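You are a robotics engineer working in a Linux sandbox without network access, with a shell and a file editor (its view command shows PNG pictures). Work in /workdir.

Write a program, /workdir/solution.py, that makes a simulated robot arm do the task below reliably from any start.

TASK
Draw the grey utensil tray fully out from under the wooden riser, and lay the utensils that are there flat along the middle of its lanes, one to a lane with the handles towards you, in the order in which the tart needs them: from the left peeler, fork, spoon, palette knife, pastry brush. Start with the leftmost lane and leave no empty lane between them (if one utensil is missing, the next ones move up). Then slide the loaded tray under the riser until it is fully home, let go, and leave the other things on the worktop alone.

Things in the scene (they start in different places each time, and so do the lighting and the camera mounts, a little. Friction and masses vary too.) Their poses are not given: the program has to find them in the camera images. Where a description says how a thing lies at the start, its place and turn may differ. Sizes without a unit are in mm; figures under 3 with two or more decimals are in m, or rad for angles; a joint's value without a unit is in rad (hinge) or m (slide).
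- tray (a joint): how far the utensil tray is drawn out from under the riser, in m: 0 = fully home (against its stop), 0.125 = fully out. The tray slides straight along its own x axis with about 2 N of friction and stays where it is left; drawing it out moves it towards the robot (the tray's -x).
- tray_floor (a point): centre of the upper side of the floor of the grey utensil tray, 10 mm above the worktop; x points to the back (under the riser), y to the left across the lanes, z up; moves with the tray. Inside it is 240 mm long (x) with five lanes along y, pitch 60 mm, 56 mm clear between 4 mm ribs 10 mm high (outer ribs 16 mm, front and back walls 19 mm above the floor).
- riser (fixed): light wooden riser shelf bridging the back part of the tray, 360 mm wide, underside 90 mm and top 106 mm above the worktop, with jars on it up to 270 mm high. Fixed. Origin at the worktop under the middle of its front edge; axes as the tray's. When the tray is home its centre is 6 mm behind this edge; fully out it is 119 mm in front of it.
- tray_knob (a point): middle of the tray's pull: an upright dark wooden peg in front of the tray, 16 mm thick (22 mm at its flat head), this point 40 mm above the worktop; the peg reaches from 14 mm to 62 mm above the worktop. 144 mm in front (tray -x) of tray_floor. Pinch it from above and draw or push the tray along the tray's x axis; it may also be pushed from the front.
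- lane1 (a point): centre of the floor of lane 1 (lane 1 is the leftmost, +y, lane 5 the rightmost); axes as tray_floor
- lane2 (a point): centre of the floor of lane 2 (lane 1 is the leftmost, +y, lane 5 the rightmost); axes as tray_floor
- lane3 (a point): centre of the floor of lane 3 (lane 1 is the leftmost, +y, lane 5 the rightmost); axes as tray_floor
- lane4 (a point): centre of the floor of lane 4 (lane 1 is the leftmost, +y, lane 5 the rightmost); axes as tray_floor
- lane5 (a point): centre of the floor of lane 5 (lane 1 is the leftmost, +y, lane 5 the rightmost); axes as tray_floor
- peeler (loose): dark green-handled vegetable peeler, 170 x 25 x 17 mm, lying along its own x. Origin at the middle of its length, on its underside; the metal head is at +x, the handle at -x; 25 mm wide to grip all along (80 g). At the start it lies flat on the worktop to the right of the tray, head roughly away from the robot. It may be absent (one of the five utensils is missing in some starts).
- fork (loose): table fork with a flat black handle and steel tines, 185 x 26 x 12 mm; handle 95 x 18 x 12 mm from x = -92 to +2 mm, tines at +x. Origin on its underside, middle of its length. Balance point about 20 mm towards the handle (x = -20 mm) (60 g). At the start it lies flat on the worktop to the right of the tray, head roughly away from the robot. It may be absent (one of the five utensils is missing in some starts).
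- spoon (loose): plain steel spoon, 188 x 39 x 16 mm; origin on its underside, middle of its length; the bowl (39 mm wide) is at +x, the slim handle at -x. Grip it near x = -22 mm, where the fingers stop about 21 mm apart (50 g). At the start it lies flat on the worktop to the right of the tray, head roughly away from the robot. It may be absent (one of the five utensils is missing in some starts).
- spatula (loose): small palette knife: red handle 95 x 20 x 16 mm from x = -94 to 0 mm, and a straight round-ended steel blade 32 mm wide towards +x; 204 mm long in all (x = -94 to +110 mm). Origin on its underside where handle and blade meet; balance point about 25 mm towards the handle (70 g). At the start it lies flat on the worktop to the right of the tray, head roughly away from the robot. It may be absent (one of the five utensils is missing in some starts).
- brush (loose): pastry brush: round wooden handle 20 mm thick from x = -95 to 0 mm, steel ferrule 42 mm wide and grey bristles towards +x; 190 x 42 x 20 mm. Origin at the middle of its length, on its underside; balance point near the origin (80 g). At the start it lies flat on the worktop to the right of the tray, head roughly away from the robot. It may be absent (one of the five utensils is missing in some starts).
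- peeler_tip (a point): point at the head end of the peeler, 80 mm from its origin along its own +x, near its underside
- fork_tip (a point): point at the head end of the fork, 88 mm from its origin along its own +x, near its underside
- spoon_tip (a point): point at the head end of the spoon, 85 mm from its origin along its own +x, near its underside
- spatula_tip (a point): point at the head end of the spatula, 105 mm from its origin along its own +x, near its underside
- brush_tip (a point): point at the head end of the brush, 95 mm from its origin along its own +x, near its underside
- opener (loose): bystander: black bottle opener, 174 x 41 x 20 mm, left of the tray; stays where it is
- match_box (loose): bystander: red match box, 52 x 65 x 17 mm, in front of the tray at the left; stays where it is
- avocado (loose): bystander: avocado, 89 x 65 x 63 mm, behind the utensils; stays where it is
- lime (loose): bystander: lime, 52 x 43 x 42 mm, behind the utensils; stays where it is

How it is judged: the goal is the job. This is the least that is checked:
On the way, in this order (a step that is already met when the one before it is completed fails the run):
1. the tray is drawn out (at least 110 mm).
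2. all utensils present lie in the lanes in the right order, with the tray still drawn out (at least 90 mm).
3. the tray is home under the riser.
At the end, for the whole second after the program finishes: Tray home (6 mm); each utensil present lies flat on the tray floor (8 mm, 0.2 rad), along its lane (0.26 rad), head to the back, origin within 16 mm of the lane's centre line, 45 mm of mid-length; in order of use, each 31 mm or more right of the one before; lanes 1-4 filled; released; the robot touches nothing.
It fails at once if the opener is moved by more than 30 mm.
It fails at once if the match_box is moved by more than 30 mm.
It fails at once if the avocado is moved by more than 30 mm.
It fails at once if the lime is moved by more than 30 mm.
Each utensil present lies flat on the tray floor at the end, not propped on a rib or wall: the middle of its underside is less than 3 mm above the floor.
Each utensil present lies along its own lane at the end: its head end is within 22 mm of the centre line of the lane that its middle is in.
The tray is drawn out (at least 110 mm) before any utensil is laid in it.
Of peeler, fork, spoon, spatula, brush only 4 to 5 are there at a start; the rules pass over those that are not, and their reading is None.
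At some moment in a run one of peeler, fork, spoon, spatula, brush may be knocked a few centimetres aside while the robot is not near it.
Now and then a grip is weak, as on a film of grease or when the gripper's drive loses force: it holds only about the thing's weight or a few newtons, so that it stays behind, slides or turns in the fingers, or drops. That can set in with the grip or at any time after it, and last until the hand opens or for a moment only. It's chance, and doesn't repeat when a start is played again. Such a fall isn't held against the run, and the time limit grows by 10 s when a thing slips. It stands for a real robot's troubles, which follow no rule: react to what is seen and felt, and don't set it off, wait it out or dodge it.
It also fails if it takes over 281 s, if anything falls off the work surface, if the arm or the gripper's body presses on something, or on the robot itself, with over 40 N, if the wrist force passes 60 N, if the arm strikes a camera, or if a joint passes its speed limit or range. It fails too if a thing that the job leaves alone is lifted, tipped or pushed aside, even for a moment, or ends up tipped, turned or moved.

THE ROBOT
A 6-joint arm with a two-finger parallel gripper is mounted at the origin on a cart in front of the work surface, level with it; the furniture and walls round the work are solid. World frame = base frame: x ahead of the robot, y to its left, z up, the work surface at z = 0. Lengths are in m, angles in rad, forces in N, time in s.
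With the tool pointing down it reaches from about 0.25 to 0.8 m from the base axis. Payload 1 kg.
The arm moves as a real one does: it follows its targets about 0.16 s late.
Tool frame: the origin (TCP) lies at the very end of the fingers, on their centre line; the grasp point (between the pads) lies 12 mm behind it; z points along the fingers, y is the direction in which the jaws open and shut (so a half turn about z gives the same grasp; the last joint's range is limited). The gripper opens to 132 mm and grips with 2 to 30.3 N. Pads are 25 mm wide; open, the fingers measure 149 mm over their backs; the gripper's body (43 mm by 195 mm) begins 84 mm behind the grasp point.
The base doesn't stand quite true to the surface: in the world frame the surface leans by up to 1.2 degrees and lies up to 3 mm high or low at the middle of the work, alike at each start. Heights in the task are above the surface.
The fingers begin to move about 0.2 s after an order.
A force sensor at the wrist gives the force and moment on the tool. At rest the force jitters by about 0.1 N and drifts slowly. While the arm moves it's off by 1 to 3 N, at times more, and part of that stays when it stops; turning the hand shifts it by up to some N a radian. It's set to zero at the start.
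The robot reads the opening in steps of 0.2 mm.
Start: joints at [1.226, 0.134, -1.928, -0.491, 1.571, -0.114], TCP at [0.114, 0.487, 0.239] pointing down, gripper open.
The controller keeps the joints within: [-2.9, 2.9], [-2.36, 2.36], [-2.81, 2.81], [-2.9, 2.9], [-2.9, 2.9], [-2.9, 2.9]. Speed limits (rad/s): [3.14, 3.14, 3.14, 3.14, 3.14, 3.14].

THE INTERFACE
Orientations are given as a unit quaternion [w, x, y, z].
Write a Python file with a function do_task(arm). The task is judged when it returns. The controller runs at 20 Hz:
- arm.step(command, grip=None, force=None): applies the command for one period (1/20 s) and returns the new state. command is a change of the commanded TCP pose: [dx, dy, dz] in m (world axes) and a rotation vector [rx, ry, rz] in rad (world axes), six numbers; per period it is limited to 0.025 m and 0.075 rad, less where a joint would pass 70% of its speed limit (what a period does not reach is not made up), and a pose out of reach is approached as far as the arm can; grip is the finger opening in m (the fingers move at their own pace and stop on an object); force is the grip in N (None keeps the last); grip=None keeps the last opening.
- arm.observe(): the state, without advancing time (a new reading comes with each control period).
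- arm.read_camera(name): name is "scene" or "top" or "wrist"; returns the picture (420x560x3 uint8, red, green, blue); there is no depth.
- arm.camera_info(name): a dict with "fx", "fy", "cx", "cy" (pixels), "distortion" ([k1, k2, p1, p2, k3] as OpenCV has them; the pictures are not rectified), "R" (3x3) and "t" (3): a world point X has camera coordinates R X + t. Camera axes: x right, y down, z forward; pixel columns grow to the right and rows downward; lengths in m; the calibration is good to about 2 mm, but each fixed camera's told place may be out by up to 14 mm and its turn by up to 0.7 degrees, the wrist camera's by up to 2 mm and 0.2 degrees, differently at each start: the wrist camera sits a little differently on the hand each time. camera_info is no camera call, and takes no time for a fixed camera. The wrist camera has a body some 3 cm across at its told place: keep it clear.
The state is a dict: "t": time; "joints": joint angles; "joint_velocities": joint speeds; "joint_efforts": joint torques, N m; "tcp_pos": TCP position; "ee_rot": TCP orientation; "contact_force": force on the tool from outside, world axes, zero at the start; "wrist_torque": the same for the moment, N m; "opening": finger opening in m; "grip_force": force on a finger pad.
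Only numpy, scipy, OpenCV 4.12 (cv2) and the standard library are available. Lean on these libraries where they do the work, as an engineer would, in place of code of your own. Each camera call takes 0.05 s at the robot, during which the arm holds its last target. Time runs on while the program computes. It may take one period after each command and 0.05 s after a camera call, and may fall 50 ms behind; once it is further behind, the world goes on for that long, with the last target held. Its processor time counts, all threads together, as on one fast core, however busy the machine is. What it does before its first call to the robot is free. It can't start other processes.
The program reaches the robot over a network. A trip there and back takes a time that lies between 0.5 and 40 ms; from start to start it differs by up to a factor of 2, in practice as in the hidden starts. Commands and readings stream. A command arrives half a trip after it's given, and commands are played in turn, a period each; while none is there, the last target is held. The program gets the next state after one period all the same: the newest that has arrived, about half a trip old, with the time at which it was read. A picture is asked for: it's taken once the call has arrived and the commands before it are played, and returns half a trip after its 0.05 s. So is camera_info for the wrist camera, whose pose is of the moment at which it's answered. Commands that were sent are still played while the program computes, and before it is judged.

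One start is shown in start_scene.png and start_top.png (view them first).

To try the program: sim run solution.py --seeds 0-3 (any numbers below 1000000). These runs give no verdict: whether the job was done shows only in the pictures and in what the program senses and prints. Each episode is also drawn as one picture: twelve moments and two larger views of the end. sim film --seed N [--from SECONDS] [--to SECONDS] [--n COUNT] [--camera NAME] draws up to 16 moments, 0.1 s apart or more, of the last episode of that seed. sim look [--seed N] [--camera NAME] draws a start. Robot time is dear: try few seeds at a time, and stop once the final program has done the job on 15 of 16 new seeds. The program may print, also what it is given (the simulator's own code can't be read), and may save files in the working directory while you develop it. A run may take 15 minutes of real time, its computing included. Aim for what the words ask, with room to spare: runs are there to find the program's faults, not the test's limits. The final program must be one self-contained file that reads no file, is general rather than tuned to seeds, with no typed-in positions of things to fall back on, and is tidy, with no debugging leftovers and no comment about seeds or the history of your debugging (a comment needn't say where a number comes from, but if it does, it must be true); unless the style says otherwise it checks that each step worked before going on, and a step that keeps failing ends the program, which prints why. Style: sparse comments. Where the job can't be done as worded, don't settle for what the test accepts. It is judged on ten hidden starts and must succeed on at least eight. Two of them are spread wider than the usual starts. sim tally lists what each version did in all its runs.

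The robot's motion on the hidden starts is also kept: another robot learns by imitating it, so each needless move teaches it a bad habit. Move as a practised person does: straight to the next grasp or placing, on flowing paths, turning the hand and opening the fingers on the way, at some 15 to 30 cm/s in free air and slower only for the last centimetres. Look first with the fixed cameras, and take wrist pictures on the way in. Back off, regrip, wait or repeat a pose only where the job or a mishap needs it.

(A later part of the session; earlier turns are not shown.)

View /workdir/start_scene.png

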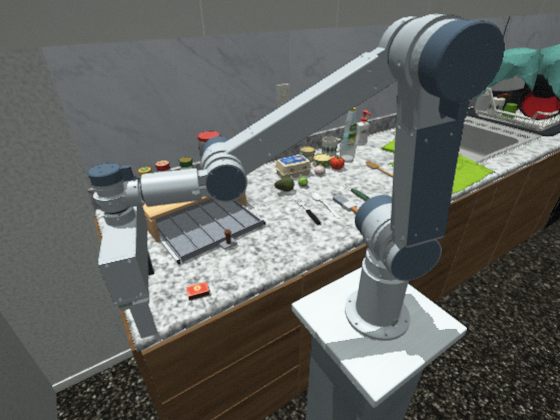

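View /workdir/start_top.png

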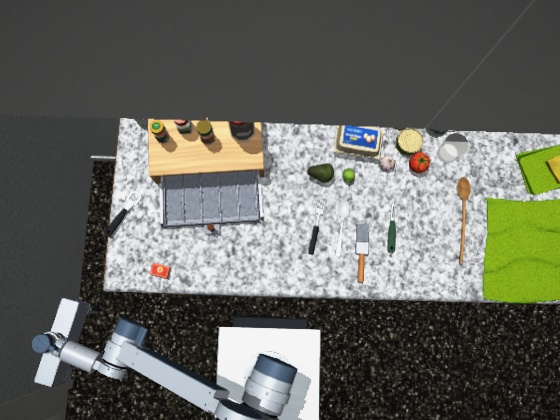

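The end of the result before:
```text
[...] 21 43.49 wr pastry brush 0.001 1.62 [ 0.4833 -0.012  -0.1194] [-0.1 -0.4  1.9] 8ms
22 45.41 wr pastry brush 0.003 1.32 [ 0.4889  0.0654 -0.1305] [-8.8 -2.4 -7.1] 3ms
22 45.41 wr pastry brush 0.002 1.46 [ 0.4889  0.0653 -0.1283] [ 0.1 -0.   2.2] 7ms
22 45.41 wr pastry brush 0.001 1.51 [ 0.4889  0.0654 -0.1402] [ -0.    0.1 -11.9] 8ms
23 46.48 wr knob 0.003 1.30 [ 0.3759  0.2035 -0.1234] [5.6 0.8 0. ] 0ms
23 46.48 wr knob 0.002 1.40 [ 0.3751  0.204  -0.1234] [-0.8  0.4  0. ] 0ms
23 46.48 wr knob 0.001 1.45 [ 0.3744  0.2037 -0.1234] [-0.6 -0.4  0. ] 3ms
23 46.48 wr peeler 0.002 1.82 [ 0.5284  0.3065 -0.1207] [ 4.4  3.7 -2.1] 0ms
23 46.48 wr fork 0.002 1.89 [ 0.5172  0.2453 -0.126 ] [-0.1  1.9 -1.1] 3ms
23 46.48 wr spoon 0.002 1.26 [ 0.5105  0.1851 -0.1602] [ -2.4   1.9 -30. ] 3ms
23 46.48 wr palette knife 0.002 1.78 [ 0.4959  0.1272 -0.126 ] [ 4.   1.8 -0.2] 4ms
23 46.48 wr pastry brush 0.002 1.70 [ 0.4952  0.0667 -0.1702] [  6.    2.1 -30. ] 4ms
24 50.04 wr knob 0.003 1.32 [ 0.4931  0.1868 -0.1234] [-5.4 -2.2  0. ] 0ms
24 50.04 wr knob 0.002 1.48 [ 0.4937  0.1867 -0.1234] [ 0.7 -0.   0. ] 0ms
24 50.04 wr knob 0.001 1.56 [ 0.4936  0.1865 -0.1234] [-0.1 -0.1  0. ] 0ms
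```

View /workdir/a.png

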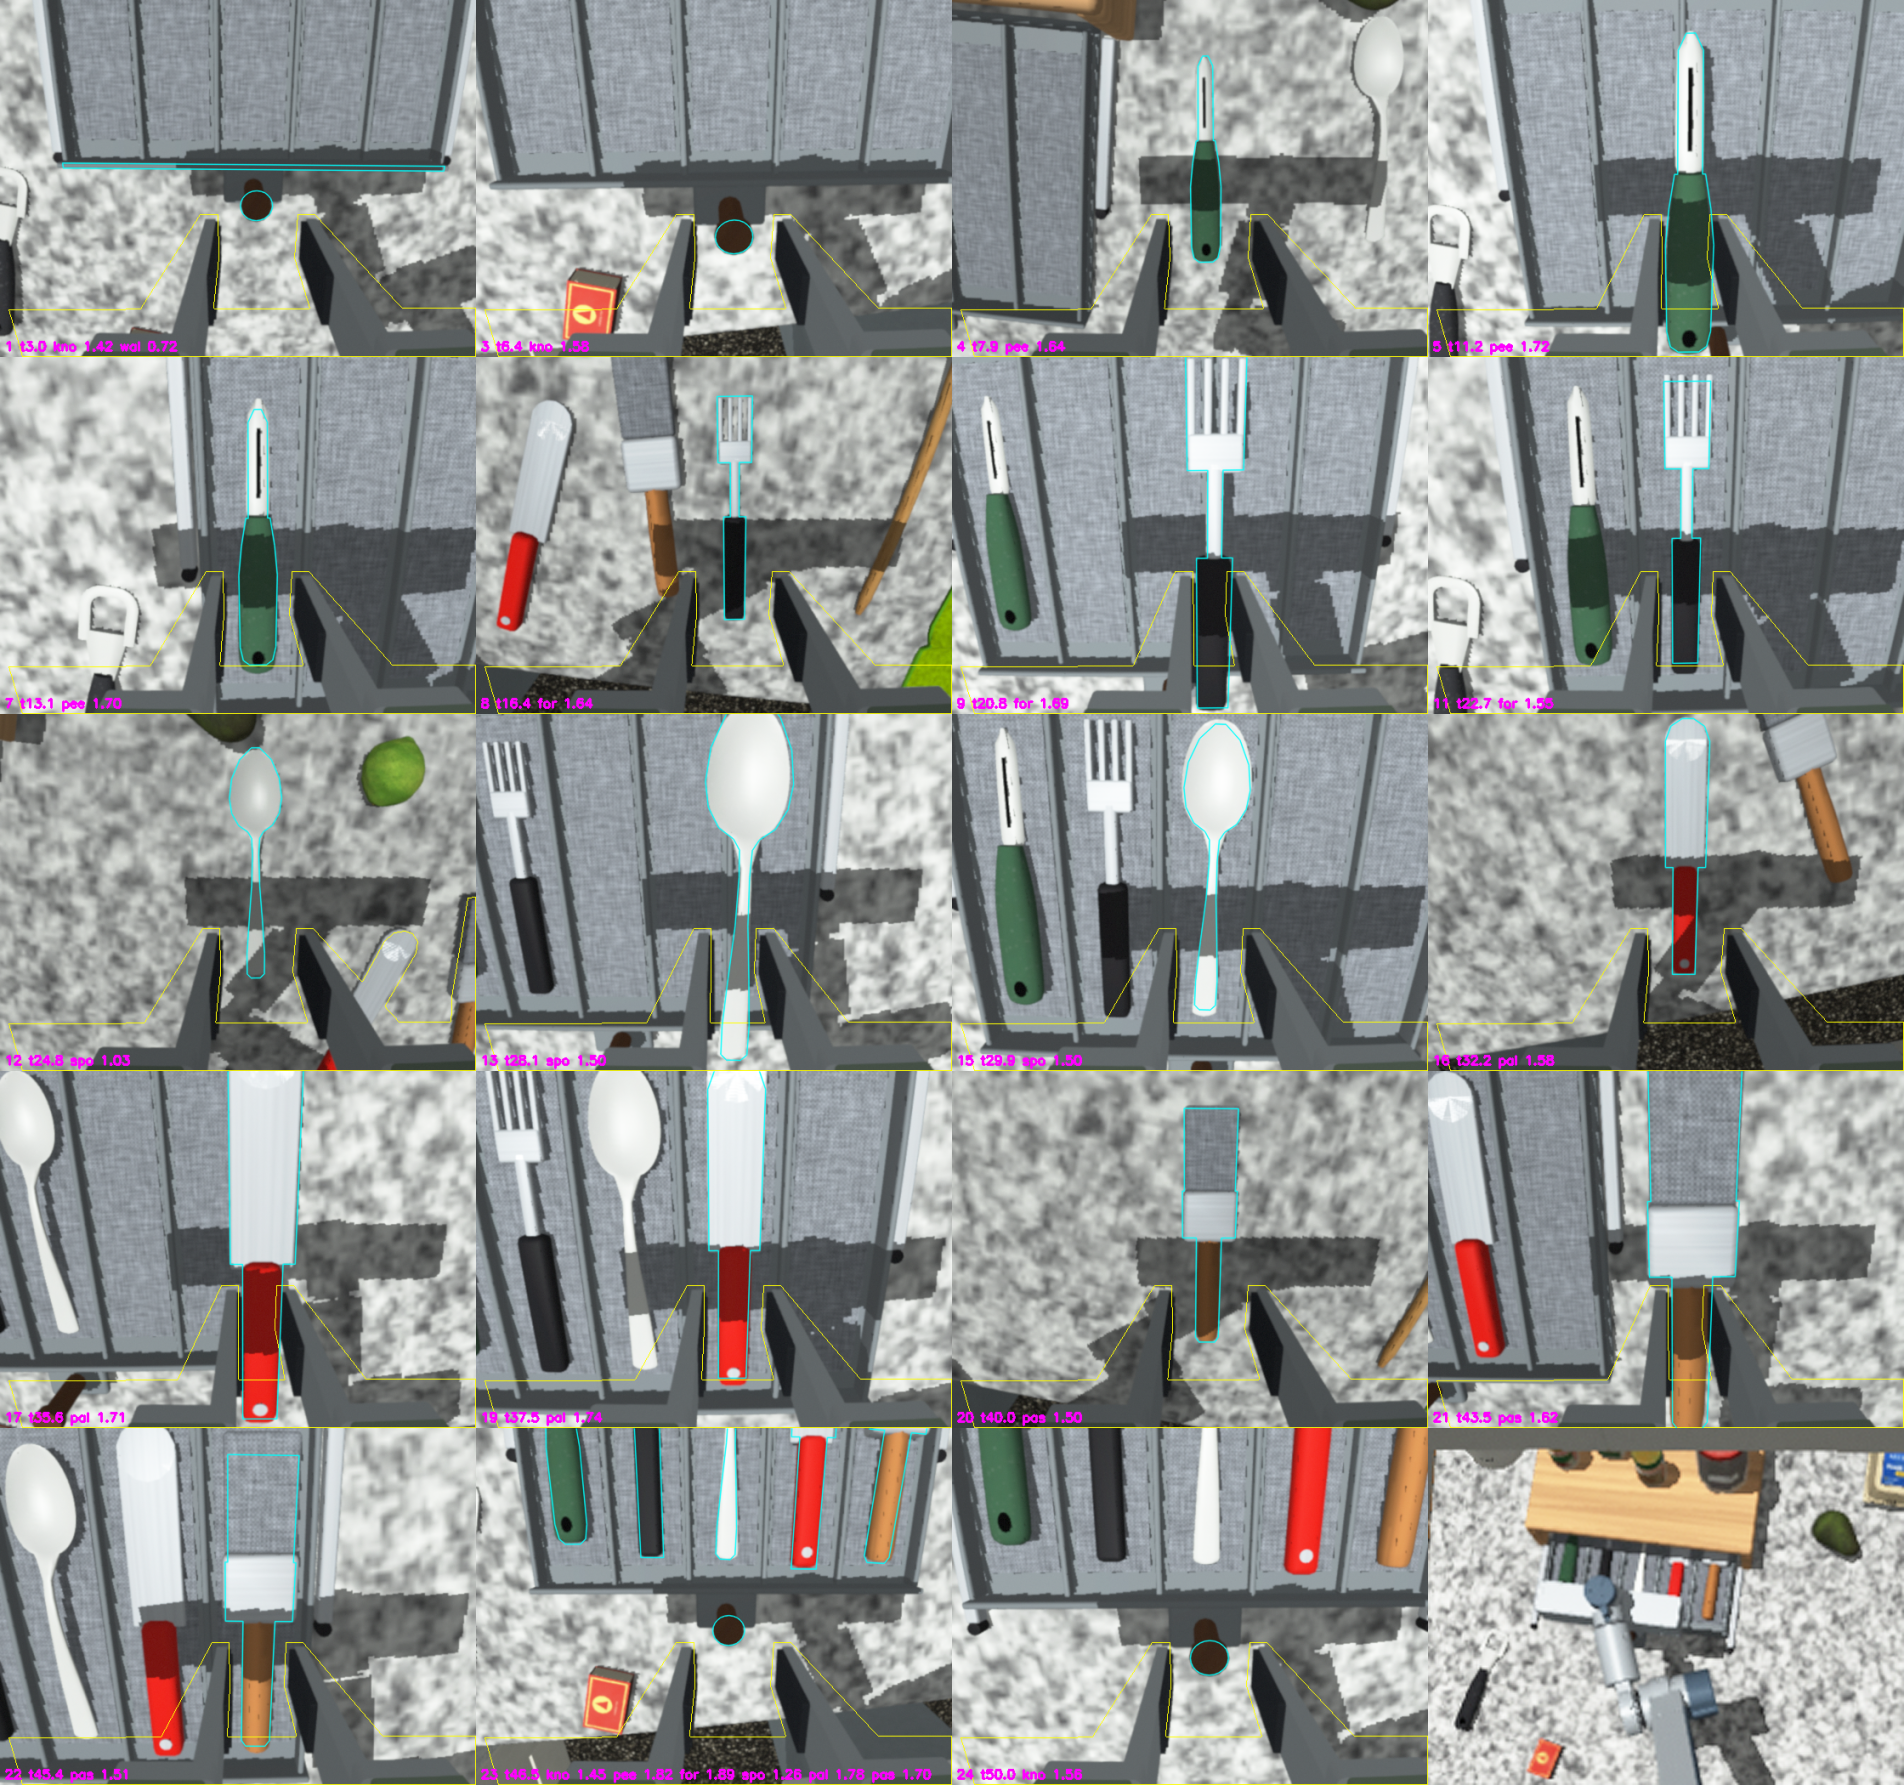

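```bash
cd /workdir; python3 an.py 0 s 3.6 6.6; echo; python3 an.py 0 s 25.4 26.9; echo; python3 an.py 0 s 28.2 29.9; echo;  python3 an.py 0 s 48.6 49.8
```

View /workdir/pics/film_38_0.png

```text
3.62 [ 478.4  188.9   47.7 -123.4] [ 479.2  189.6   67.6 -122.7] [ 0.1 -0.9 -0.9] [-0.025 -0.011 -0.006] 41.9 0.042 0.0
3.67 [ 478.4  188.9   42.5 -123.4] [ 479.3  189.6   62.1 -122.9] [ 0.1 -0.7 -0.2] [-0.018 -0.004 -0.001] 41.9 0.042 0.0
3.72 [ 478.4  188.9   38.3 -123.4] [ 479.2  189.5   56.3 -123. ] [ 0.1 -1.  -0. ] [-0.022 -0.006  0.001] 41.9 0.042 0.0
3.77 [ 478.4  188.9   35.3 -123.4] [ 479.   189.4   50.4 -123.1] [ 0.6 -1.   0.2] [-0.024 -0.008 -0.005] 41.9 0.042 0.0
3.82 [ 478.4  188.9   33.7 -123.4] [ 478.8  189.3   45.1 -123.1] [ 1.5 -0.6 -0.4] [-0.028 -0.015 -0.011] 41.9 0.042 0.0
3.87 [ 478.4  188.9   33.1 -123.4] [ 478.5  189.2   40.5 -123.2] [ 0.9 -0.4 -0.7] [-0.019  0.004 -0.006] 41.9 0.042 0.0
3.92 [ 478.4  188.9   33.  -123.4] [ 478.3  189.1   37.1 -123.3] [ 0.7 -0.5 -1.1] [-0.007 -0.004 -0.008] 41.9 0.042 0.0
3.97 [ 478.4  188.9   33.  -123.4] [ 478.2  189.1   35.  -123.3] [ 0.2 -0.6 -0.6] [-0.015  0.005 -0.001] 41.9 0.042 0.0
4.02 [ 478.4  188.9   33.  -123.4] [ 478.3  189.1   34.1 -123.4] [ 0.1 -0.1 -0.1] [-0.016 -0.004 -0.005] 41.9 0.0 0.0
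4.07 [ 478.4  188.9   33.  -123.4] [ 478.5  189.1   33.9 -123.4] [ 0.4 -0.4  0.3] [-0.005  0.006 -0.004] 41.9 0.0 0.0
4.12 [ 478.4  188.9   33.  -123.4] [ 478.7  189.2   34.  -123.4] [ 0.5 -0.7  0. ] [-0.02  -0.001 -0.007] 41.9 0.0 0.0
4.17 [ 478.4  188.9   33.  -123.4] [ 478.8  189.2   34.  -123.4] [ 0.4 -0.6 -0. ] [-0.009 -0.009 -0.009] 41.9 0.0 0.0
4.22 [ 478.4  188.9   33.  -123.4] [ 478.8  189.2   34.1 -123.4] [ 0.5 -0.4  0.1] [-0.011  0.    -0.008] 39.3 0.0 0.0
4.27 [ 478.4  188.9   33.  -123.4] [ 478.8  189.2   34.1 -123.4] [ 0.5 -0.4  0. ] [-0.018 -0.012 -0.008] 30.6 0.0 0.0
4.32 [ 478.4  188.9   33.  -123.4] [ 478.7  190.6   34.2 -123.1] [ 2.9 10.5 -4.4] [ 1.126 -0.244 -0.007] 20.5 0.0 12.5
4.37 [ 478.4  188.9   33.  -123.4] [ 478.6  190.7   34.1 -123.4] [-0.5  6.6  0.1] [ 1.164  0.124 -0.043] 20.5 0.0 11.2
4.42 [ 478.2  188.9   33.  -123.4] [ 478.6  190.7   34.1 -123.4] [-0.1  6.4  0. ] [ 1.097  0.073 -0.038] 20.5 0.0 11.3
4.47 [ 477.2  189.1   33.  -123.4] [ 478.6  190.7   34.1 -123.3] [-0.2  6.3 -0.1] [ 1.098  0.068 -0.046] 20.5 0.0 11.3
4.52 [ 474.7  189.5   33.  -123.4] [ 478.6  190.7   34.1 -123.4] [-0.3  6.3 -0.2] [ 1.091  0.097 -0.042] 20.5 0.0 11.3
4.57 [ 470.3  190.2   33.  -123.4] [ 478.6  190.7   34.2 -123.9] [ 3.1  7.3 -2.2] [ 1.243 -0.451 -0.039] 20.5 0.0 11.4
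4.62 [ 463.9  191.1   33.  -123.4] [ 478.2  190.7   34.1 -125.1] [ 4.   9.4 -0.1] [ 1.659 -0.607 -0.033] 20.5 0.0 11.2
4.67 [ 456.   192.3   33.  -123.4] [ 477.1  190.8   34.  -126.4] [4.7 8.2 4.5] [ 1.552 -0.678 -0.023] 20.5 0.0 11.1
4.72 [ 447.2  193.5   33.  -123.4] [ 474.   191.2   34.  -127.5] [4.8 7.3 5.9] [ 1.368 -0.711 -0.012] 20.5 0.0 11.1
4.77 [ 438.3  194.8   33.  -123.4] [ 468.6  191.9   34.  -128.3] [3.9 5.8 6.4] [ 1.234 -0.683 -0.008] 20.5 0.0 11.1
4.82 [ 429.4  196.    33.  -123.4] [ 461.6  192.7   34.  -128.7] [4.5 5.4 6.6] [ 1.01  -0.636 -0.01 ] 20.5 0.0 11.1
4.87 [ 420.5  197.2   33.  -123.4] [ 453.5  193.7   34.  -129. ] [4.6 4.7 7.7] [ 0.945 -0.596  0.006] 20.5 0.0 11.1
4.92 [ 411.6  198.4   33.  -123.4] [ 444.9  194.7   34.  -129.1] [4.3 4.5 8.2] [ 0.826 -0.574 -0.002] 20.5 0.0 11.1
4.97 [ 403.1  199.5   33.  -123.4] [ 436.2  195.7   34.  -129.2] [4.1 3.7 8.7] [ 0.683 -0.54   0.004] 20.5 0.0 11.1
5.02 [ 395.7  200.5   33.  -123.4] [ 427.4  196.7   34.  -129.3] [4.3 2.2 8.2] [ 0.562 -0.519  0.006] 20.5 0.0 11.1
5.07 [ 390.2  201.2   33.  -123.4] [ 418.7  197.7   34.  -129.4] [3.6 1.5 7.7] [ 0.438 -0.484  0.017] 20.5 0.0 11.1
5.12 [ 386.4  201.7   33.  -123.4] [ 410.4  198.7   34.  -129.3] [1.8 1.8 9.4] [ 0.345 -0.412  0.012] 20.5 0.0 11.1
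5.17 [ 384.   202.    33.  -123.4] [ 403.   199.6   34.  -129.1] [ 1.7 -0.2  9.4] [ 0.266 -0.361  0.01 ] 20.5 0.0 11.1
5.22 [ 382.5  202.2   33.  -123.4] [ 397.1  200.3   34.  -128.9] [ 3.   0.2 11.2] [ 0.228 -0.331  0.004] 20.5 0.0 11.1
5.27 [ 381.2  202.4   33.  -123.4] [ 392.6  200.8   34.  -128.8] [ 2.6 -0.2 11.1] [ 0.163 -0.316  0.005] 20.5 0.0 11.1
5.32 [ 380.   202.5   33.  -123.4] [ 389.6  201.2   34.  -128.8] [ 2.5  0.5 10.1] [ 0.149 -0.317  0.011] 20.5 0.0 11.1
5.37 [ 378.7  202.7   33.  -123.4] [ 387.4  201.4   34.  -129. ] [ 2.2  0.5 10.8] [ 0.116 -0.333  0.013] 20.5 0.0 11.1
5.42 [ 377.5  202.8   33.  -123.4] [ 385.8  201.6   34.  -129.2] [ 2.3  0.7 10. ] [ 0.104 -0.345  0.016] 20.5 0.0 11.1
5.47 [ 376.2  203.    33.  -123.4] [ 384.4  201.7   34.  -129.5] [ 2.3  0.3 10.5] [ 0.117 -0.361  0.018] 20.5 0.0 11.1
5.52 [ 375.   203.1   33.  -123.4] [ 383.2  201.9   34.  -129.7] [ 2.3 -0.  10.9] [ 0.114 -0.368  0.016] 20.5 0.0 11.1
5.57 [ 373.8  203.3   33.  -123.4] [ 381.9  202.    34.  -129.8] [ 2.4  0.1 10.8] [ 0.112 -0.36   0.023] 20.5 0.0 11.1
5.62 [ 372.5  203.4   33.  -123.4] [ 380.7  202.2   34.  -129.9] [ 2.3  0.7 10.7] [ 0.114 -0.359  0.025] 20.5 0.0 11.1
5.67 [ 371.3  203.6   33.  -123.4] [ 379.4  202.3   34.  -129.9] [ 3.   0.4 11. ] [ 0.1   -0.36   0.013] 20.5 0.0 11.1
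5.72 [ 370.   203.8   33.  -123.4] [ 378.9  202.3   34.2 -130.3] [16.8  2.9 -5. ] [ 0.584 -2.772 -0.016] 20.5 0.0 11.8
5.77 [ 378.9  202.3   34.2 -130.3] [ 378.9  202.3   34.3 -131.2] [ 21.7   3.5 -11. ] [ 0.643 -3.602 -0.045] 20.5 0.042 12.2
5.97 [ 378.9  202.3   34.2 -130.3] [ 377.5  201.9   32.9 -132.2] [-0.1 -1.4 -0.5] [-0.053  0.068 -0.009] 24.6 0.042 0.0
6.03 [ 378.9  202.3   34.4 -130.3] [ 376.7  201.6   32.3 -132.2] [ 0.2 -0.4 -0.3] [-0.024  0.016 -0.01 ] 33.7 0.042 0.0
6.08 [ 378.9  202.3   36.1 -130.3] [ 376.6  201.5   32.2 -132.2] [ 0.4 -0.2 -0.1] [-0.011 -0.    -0.013] 39.0 0.042 0.0
6.12 [ 378.9  202.3   40.2 -130.3] [ 376.3  201.4   32.2 -132. ] [ 0.4 -0.3 -0.4] [-0.007 -0.013 -0.009] 41.0 0.042 0.0
6.17 [ 378.9  202.3   47.1 -130.3] [ 376.2  201.4   32.8 -131.7] [ 0.3 -0.6  0. ] [-0.014 -0.011 -0.005] 41.7 0.042 0.0
6.22 [ 378.9  202.3   56.4 -130.3] [ 376.1  201.3   34.7 -131.5] [-0.  -1.4 -0.6] [-0.028 -0.016 -0.005] 41.9 0.042 0.0
6.28 [ 378.9  202.3   67.2 -130.3] [ 376.2  201.4   38.7 -131.4] [-0.5 -0.7 -0.9] [-0.009 -0.013 -0.005] 41.9 0.042 0.0
6.33 [ 378.9  202.3   78.1 -130.3] [ 376.4  201.4   44.9 -131.4] [-0.5 -1.2  0.5] [-0.01  -0.003  0.003] 41.9 0.042 0.0
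6.38 [ 378.9  202.3   88.3 -130.3] [ 376.7  201.5   53.1 -131.4] [ 0.8 -0.9 -1. ] [-0.017 -0.011 -0.009] 41.9 0.042 0.0
6.42 [ 378.9  202.3   96.3 -130.3] [ 377.   201.6   62.9 -131.4] [-0.7 -0.7 -1.4] [-0.011 -0.015 -0.009] 41.9 0.042 0.0
6.54 [ 379.   202.1  101.6 -130.2] [ 378.8  202.2   86.6 -131.4] [-0.7 -1.8  0.9] [-0.02   0.006  0.002] 41.9 0.043 0.0
6.59 [ 379.7  200.7  104.3 -129.5] [ 379.6  202.5   93.3 -131.4] [ 0.2 -0.9  0.2] [-0.01  -0.017 -0.007] 41.9 0.043 0.0

25.40 [ 519.7 -208.5   16.2  158.1] [ 521.8 -208.4   41.1  159. ] [-0.2  0.2 -0. ] [-0.017 -0.005 -0.011] 39.0 0.039 0.0
25.45 [ 519.7 -208.5   11.   158.1] [ 521.4 -208.3   33.   159.1] [ 0.1 -0.4 -0.6] [-0.006 -0.007 -0.007] 39.0 0.039 0.0
25.50 [ 519.7 -208.5    6.9  158.1] [ 521.  -208.2   25.6  159.1] [ 1.2 -0.6 -0.5] [-0.01  -0.007  0.004] 39.0 0.039 0.0
25.55 [ 519.7 -208.5    4.1  158.1] [ 520.5 -208.    19.1  159.1] [ 1.1 -0.8 -0.9] [-0.014 -0.006 -0.004] 39.0 0.039 0.0
25.60 [ 519.7 -208.5    2.6  158.1] [ 519.9 -207.7   13.4  159.1] [ 1.1 -1.3 -1. ] [-0.015 -0.005 -0.006] 39.0 0.039 0.0
25.65 [ 519.7 -208.5    2.1  158.1] [ 519.4 -207.5    8.8  159. ] [ 0.3 -0.4 -0.6] [-0.01  -0.013  0.   ] 39.0 0.039 0.0
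25.70 [ 519.7 -208.5    2.   158.1] [ 519.  -207.3    5.5  159.1] [-0.3 -0.7 -0. ] [-0.012 -0.007  0.002] 39.0 0.039 0.0
25.75 [ 519.7 -208.5    2.   158.1] [ 518.8 -207.2    3.5  159.1] [-0.  -0.1  0.4] [-0.007 -0.003  0.002] 39.0 0.039 0.0
25.80 [ 519.7 -208.5    2.   158.1] [ 518.8 -207.2    2.6  159.1] [ 0.1 -0.4 -0.2] [-0.01  -0.007 -0.003] 39.0 0.0 0.0
25.85 [ 519.7 -208.5    2.   158.1] [ 518.9 -207.2    2.3  159.1] [ 0.4 -0.5  0.1] [-0.014 -0.008 -0.003] 39.0 0.0 0.0
25.90 [ 519.7 -208.5    2.   158.1] [ 519.2 -207.4    2.5  158.9] [ 0.3 -0.3 -0. ] [-0.011 -0.007 -0.008] 39.0 0.0 0.0
25.95 [ 519.7 -208.5    2.   158.1] [ 519.5 -207.8    2.7  158.6] [ 0.6 -0.3  0.4] [-0.019 -0.008 -0.007] 39.0 0.0 0.0
26.00 [ 519.7 -208.5    2.   158.1] [ 519.7 -208.1    2.9  158.4] [ 0.3 -0.5  0.3] [-0.008 -0.013 -0.001] 36.1 0.0 0.0
26.05 [ 519.7 -208.5    2.   158.1] [ 519.8 -208.2    3.   158.2] [ 0.5 -1.7 -0.4] [-0.278 -0.087 -0.015] 27.5 0.0 3.2
26.10 [ 519.7 -208.5    2.   158.1] [ 519.9 -208.2    3.   158.1] [ 0.2 -0.3  1.4] [ 0.028  0.036 -0.006] 26.8 0.0 12.0
26.15 [ 519.7 -208.5    2.   158.1] [ 520.  -208.3    3.   158.1] [ 0.1 -0.4  1.4] [ 0.02   0.063 -0.006] 26.8 0.0 12.0
26.20 [ 519.7 -208.5    2.2  158.1] [ 520.  -208.3    3.   158.1] [-0.3 -0.3  1.7] [0.033 0.082 0.001] 26.8 0.0 12.0
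26.25 [ 519.7 -208.5    3.9  158.1] [ 520.1 -208.4    3.   158.1] [-0.1 -0.2  2. ] [ 0.045  0.083 -0.005] 26.8 0.0 12.0
26.30 [ 519.7 -208.5    8.   158.1] [ 520.1 -208.4    3.   158.1] [-0.1 -0.1  1.7] [0.045 0.064 0.001] 26.8 0.0 12.0
26.35 [ 519.7 -208.5   14.9  158.1] [ 520.1 -208.4    3.   158.1] [ 0.  -0.2  1.8] [0.03  0.058 0.   ] 26.8 0.0 12.0
26.40 [ 519.7 -208.5   24.2  158.1] [ 519.5 -208.1    3.1  158. ] [ 0.8 -1.1 -1.2] [-0.007 -0.002 -0.004] 26.8 0.0 12.0
26.45 [ 519.7 -208.5   35.   158.1] [ 518.9 -207.8    5.5  157.9] [ 0.4 -0.7 -2.2] [-0.009  0.04  -0.003] 26.8 0.0 12.0
26.50 [ 519.7 -208.5   46.   158.1] [ 519.4 -208.1   11.9  157.7] [ 0.4 -0.  -1.3] [-0.019  0.024  0.003] 26.8 0.0 12.0
26.55 [ 519.7 -208.5   56.8  158.1] [ 520.3 -208.6   20.9  157.6] [ 0.9 -0.  -1.6] [-0.024  0.01  -0.004] 26.8 0.0 12.0
26.60 [ 519.7 -208.3   66.3  157.8] [ 521.  -208.9   31.3  157.6] [-0.3  0.3  0.5] [-0.033  0.008 -0.011] 26.8 0.0 12.0
26.65 [ 519.1 -207.1   73.5  155.5] [ 521.4 -209.1   42.2  157.7] [ 0.5  0.7 -0.1] [-0.023  0.007 -0.006] 26.8 0.0 12.0
26.70 [ 517.6 -203.6   77.8  149.5] [ 521.6 -209.1   52.8  157.7] [-0.   0.5 -0.8] [-0.013  0.021 -0.   ] 26.8 0.0 12.0
26.75 [ 514.9 -197.5   79.7  138.7] [ 521.7 -209.1   62.6  157.5] [ 0.2 -1.7 -0.6] [-0.023 -0.005  0.015] 26.8 0.0 12.0
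26.80 [ 511.  -188.5   80.   123. ] [ 521.3 -208.8   70.8  151.8] [-0.3 -1.   0.5] [-0.042 -0.018  0.004] 26.8 0.0 12.0
26.85 [ 506.1 -177.3   80.   103.3] [ 520.  -207.    76.5  142.3] [-1.  -1.4 -0.2] [-0.109 -0.001 -0.006] 26.8 0.0 12.0
26.90 [ 500.6 -164.8   80.    81.2] [ 517.3 -202.2   79.6  129.8] [ 0.5 -1.2 -0.3] [-0.118 -0.048 -0.012] 26.8 0.0 12.0

28.22 [ 486.7  168.9   80.  -114.7] [ 484.5  134.9   82.3 -125.1] [-0.1  0.6 -0.6] [ 0.01  -0.005 -0.002] 23.9 0.0 14.9
28.27 [ 486.2  178.3   80.  -103.5] [ 485.4  142.9   82.1 -126.2] [-1.1 -1.  -1.3] [-0.057  0.027 -0.013] 23.9 0.0 14.9
28.32 [485.9 184.6  80.  -96. ] [ 486.4  152.1   81.9 -124.1] [-0.1 -0.3 -0.5] [-0.047  0.018 -0.011] 23.9 0.0 14.9
28.37 [486.2 187.8  79.8 -94.4] [ 487.3  162.    82.  -117.9] [ 0.1  0.5 -0.1] [ 0.013 -0.002 -0.014] 23.9 0.0 14.9
28.42 [486.4 188.9  78.4 -94.4] [ 487.8  171.    82.1 -110.2] [-0.9 -0.4  0.5] [ 0.041  0.007 -0.002] 23.9 0.0 14.9
28.47 [486.4 189.   75.1 -94.4] [ 487.8  178.1   82.  -104.1] [-0.3 -0.5 -1. ] [ 0.041  0.005 -0.   ] 23.9 0.0 14.9
28.52 [486.4 189.   69.4 -94.4] [487.7 182.9  81.4 -99.9] [-0.3 -0.9 -0.5] [ 0.04   0.004 -0.003] 23.9 0.0 14.9
28.57 [486.4 189.   61.8 -94.4] [487.1 185.6  79.4 -97.6] [ 0.5 -0.6 -0.6] [ 0.013  0.03  -0.002] 23.9 0.0 14.9
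28.62 [486.4 189.   53.  -94.4] [487.1 187.   76.1 -96.7] [ 0.4 -0.3 -0.5] [ 0.006  0.025 -0.013] 23.9 0.0 14.9
28.67 [486.4 189.   44.  -94.4] [487.6 187.8  71.2 -96.4] [ 0.8 -0.7  0.5] [-0.004  0.007 -0.004] 23.9 0.0 14.9
28.72 [486.4 189.   35.5 -94.4] [488.1 188.2  64.7 -96.4] [ 0.8  0.4 -0.4] [-0.01   0.006 -0.005] 23.9 0.0 14.9
28.77 [486.4 189.   28.6 -94.4] [488.4 188.3  56.8 -96.5] [-0.2 -1.3 -0.4] [-0.01   0.014 -0.002] 23.9 0.0 14.9
28.82 [486.4 189.   23.7 -94.4] [488.4 188.3  48.3 -96.6] [ 0.3 -2.  -1.1] [-0.009  0.018 -0.005] 23.9 0.0 14.9
28.87 [486.4 189.   20.6 -94.4] [488.1 188.2  40.  -96.7] [-0.6 -0.7 -1.1] [-0.017  0.009 -0.003] 23.9 0.0 14.9
28.92 [486.4 189.   18.5 -94.4] [487.6 188.1  32.5 -96.7] [ 0.7 -0.5 -1.4] [-0.006  0.018 -0.005] 23.9 0.0 14.9
28.97 [486.4 189.   16.5 -94.4] [487.1 188.   26.7 -96.8] [ 1.2  0.4 -0.4] [-0.02   0.026 -0.015] 23.9 0.0 14.9
29.02 [486.4 189.   14.6 -94.4] [486.8 187.9  22.6 -96.9] [ 0.9 -0.2 -0.4] [-0.008  0.013 -0.013] 23.9 0.0 14.9
29.07 [486.4 189.   13.2 -94.4] [486.8 188.   19.9 -96.7] [ 0.9 -0.7 -0.4] [-0.012  0.006 -0.008] 23.9 0.0 14.9
29.12 [486.4 189.   12.6 -94.4] [486.8 188.2  17.9 -96.3] [ 1.  -0.6  0.2] [-0.033 -0.007 -0.017] 24.1 0.0 15.1
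29.17 [486.4 189.   12.5 -94.4] [486.8 188.5  16.3 -95.9] [ 1.  -1.3  0.5] [-0.067 -0.055 -0.029] 24.1 0.0 14.8
29.22 [486.4 189.   12.5 -94.4] [487.1 188.7  15.4 -95.6] [-1.6 -1.7  8.6] [-0.262  0.281 -0.055] 24.1 0.0 16.1
29.27 [487.1 188.7  15.9 -95.6] [487.7 188.8  15.3 -95.3] [-1.6 -2.1 10.2] [-0.431  0.215 -0.057] 24.1 0.0351 16.3
29.38 [487.1 188.7  15.9 -95.6] [487.9 188.9  15.4 -95.2] [-1.3 -1.3  8.3] [-0.263  0.17  -0.035] 24.1 0.0351 16.0
29.43 [487.1 188.7  15.9 -95.6] [487.9 188.9  15.3 -95.2] [-1.6 -1.2  9.9] [-0.264  0.22  -0.047] 24.1 0.0351 16.2
29.48 [487.1 188.7  15.9 -95.6] [487.1 188.7  14.7 -95.1] [ 0.  -0.3 -0.9] [-0.029  0.045 -0.003] 29.2 0.0351 0.0
29.53 [487.1 188.7  16.1 -95.6] [486.6 188.6  14.3 -95.1] [-0.   0.  -0.8] [-0.011  0.022 -0.005] 33.0 0.0351 0.0
29.58 [487.1 188.7  17.8 -95.6] [486.5 188.6  14.2 -95.1] [ 0.  -0.3 -0.1] [-0.018  0.007 -0.003] 34.5 0.0351 0.0
29.63 [487.1 188.7  21.9 -95.6] [486.4 188.5  14.3 -95.1] [ 0.2 -0.4 -0.7] [-0.022 -0.    -0.006] 34.9 0.0351 0.0
29.68 [487.1 188.7  28.8 -95.6] [486.3 188.5  15.1 -95.1] [ 0.1 -0.4 -1. ] [-0.012 -0.017 -0.006] 34.9 0.0351 0.0
29.73 [487.1 188.7  38.1 -95.6] [486.4 188.5  17.2 -95.3] [ 0.  -0.2 -1.1] [-0.008  0.001 -0.018] 35.2 0.0351 0.0
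29.78 [487.1 188.7  48.9 -95.6] [486.5 188.6  21.3 -95.4] [ 0.1  0.8 -0.2] [-0.    -0.001 -0.002] 35.2 0.0351 0.0
29.83 [487.1 188.7  59.9 -95.6] [487.  188.8  27.9 -95.4] [ 1.   0.2 -1. ] [-0.018 -0.007 -0.01 ] 35.2 0.0351 0.0
29.88 [487.1 188.7  70.9 -95.6] [487.4 188.9  36.5 -95.4] [ 1.2 -0.7 -1.3] [-0.019 -0.013  0.004] 35.2 0.0351 0.0

48.64 [ 482.2  189.5   33.  -123.4] [ 455.3  193.4   34.1 -122.6] [-1.3 -1.7  8. ] [ 0.159  0.404 -0.031] 20.5 0.0 11.2
48.69 [ 486.7  188.9   33.  -123.4] [ 463.9  192.4   34.1 -122.7] [-1.4 -0.5  7.8] [ 0.189  0.349 -0.026] 20.5 0.0 11.3
48.74 [ 489.6  188.5   33.  -123.4] [ 471.7  191.4   34.1 -122.9] [-1.2 -0.2  6.2] [ 0.244  0.285 -0.031] 20.5 0.0 11.3
48.79 [ 491.5  188.3   33.  -123.4] [ 478.3  190.7   34.1 -123.1] [-1.7  1.6  5.4] [ 0.289  0.241 -0.027] 20.5 0.0 11.3
48.84 [ 492.8  188.1   33.  -123.4] [ 483.4  190.1   34.1 -123.2] [-1.4  1.3  5.9] [ 0.341  0.21  -0.016] 20.5 0.0 11.3
48.89 [ 494.   188.    33.  -123.4] [ 487.1  189.6   34.1 -123.2] [-0.7  1.5  6.2] [ 0.347  0.214 -0.028] 20.5 0.0 11.3
48.94 [ 495.3  187.8   33.  -123.4] [ 489.5  189.4   34.1 -123. ] [-0.8  1.7  6.3] [ 0.355  0.243 -0.022] 20.5 0.0 11.3
48.99 [ 496.5  187.7   33.  -123.4] [ 491.3  189.1   34.1 -122.8] [-0.9  0.8  7.2] [ 0.349  0.278 -0.03 ] 20.5 0.0 11.3
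49.04 [ 497.8  187.5   33.  -123.4] [ 492.7  189.    34.1 -122.6] [-0.9  1.1  7.6] [ 0.334  0.307 -0.024] 20.5 0.0 11.3
49.09 [ 499.   187.4   33.  -123.4] [ 494.   188.8   34.1 -122.5] [-1.4  1.   7.4] [ 0.304  0.317 -0.032] 20.5 0.0 11.3
49.14 [ 500.2  187.2   33.  -123.4] [ 495.3  188.7   34.1 -122.4] [-2.2  2.1  7.4] [ 0.305  0.313 -0.024] 20.5 0.0 11.3
49.19 [ 501.5  187.1   33.  -123.4] [ 496.5  188.5   34.1 -122.4] [-2.   1.9  7.2] [ 0.303  0.318 -0.025] 20.5 0.0 11.3
49.24 [ 502.7  186.9   33.  -123.4] [ 497.8  188.4   34.1 -122.3] [-1.9  2.   7. ] [ 0.305  0.311 -0.03 ] 20.5 0.0 11.3
49.29 [ 503.6  186.8   33.  -123.4] [ 498.7  188.3   34.  -122.2] [-10.4   0.3  14.7] [ 0.081  1.749 -0.014] 20.5 0.0 11.2
49.34 [ 498.7  188.3   34.  -122.2] [ 498.9  188.3   33.6 -121.7] [-13.5   0.1  17.3] [ 0.043  2.321 -0.003] 20.5 0.042 11.6
49.39 [ 498.7  188.3   34.  -122.2] [ 499.1  188.3   33.4 -121.5] [-14.7  -0.7  17.6] [-0.057  2.564 -0.023] 20.5 0.042 11.7
49.44 [ 498.7  188.3   34.  -122.2] [ 499.1  188.3   33.4 -121.5] [-14.4  -0.6  17.6] [-0.04   2.494 -0.022] 20.5 0.042 11.7
49.49 [ 498.7  188.3   34.  -122.2] [ 499.1  188.2   33.4 -121.5] [-13.8  -0.5  17.6] [-0.007  2.379 -0.013] 20.5 0.042 11.7
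49.54 [ 498.7  188.3   34.  -122.2] [ 498.9  187.9   33.1 -121.7] [-0.4 -2.1 -0.7] [-0.128  0.068 -0.013] 23.1 0.042 0.0
49.59 [ 498.7  188.3   34.  -122.2] [ 498.9  187.9   33.1 -121.6] [ 0.4  0.1 -0.3] [-0.009  0.005 -0.004] 31.8 0.042 0.0
49.64 [ 498.7  188.3   34.2 -122.2] [ 498.8  187.9   33.  -122.1] [ 0.2 -0.4 -0.3] [-0.009  0.009 -0.01 ] 38.6 0.042 0.0
49.69 [ 498.7  188.3   35.9 -122.2] [ 498.8  187.8   33.  -122.5] [ 0.5 -0.6 -0. ] [-0.014 -0.008 -0.006] 40.7 0.042 0.0
49.74 [ 498.7  188.3   40.  -122.2] [ 498.7  187.8   33.  -122.7] [ 0.6 -0.6 -0. ] [-0.013 -0.017 -0.006] 41.5 0.042 0.0
49.79 [ 498.7  188.3   46.9 -122.2] [ 498.5  187.7   33.2 -123. ] [ 0.6 -0.4 -0.4] [-0.015 -0.022 -0.008] 41.9 0.042 0.0
```

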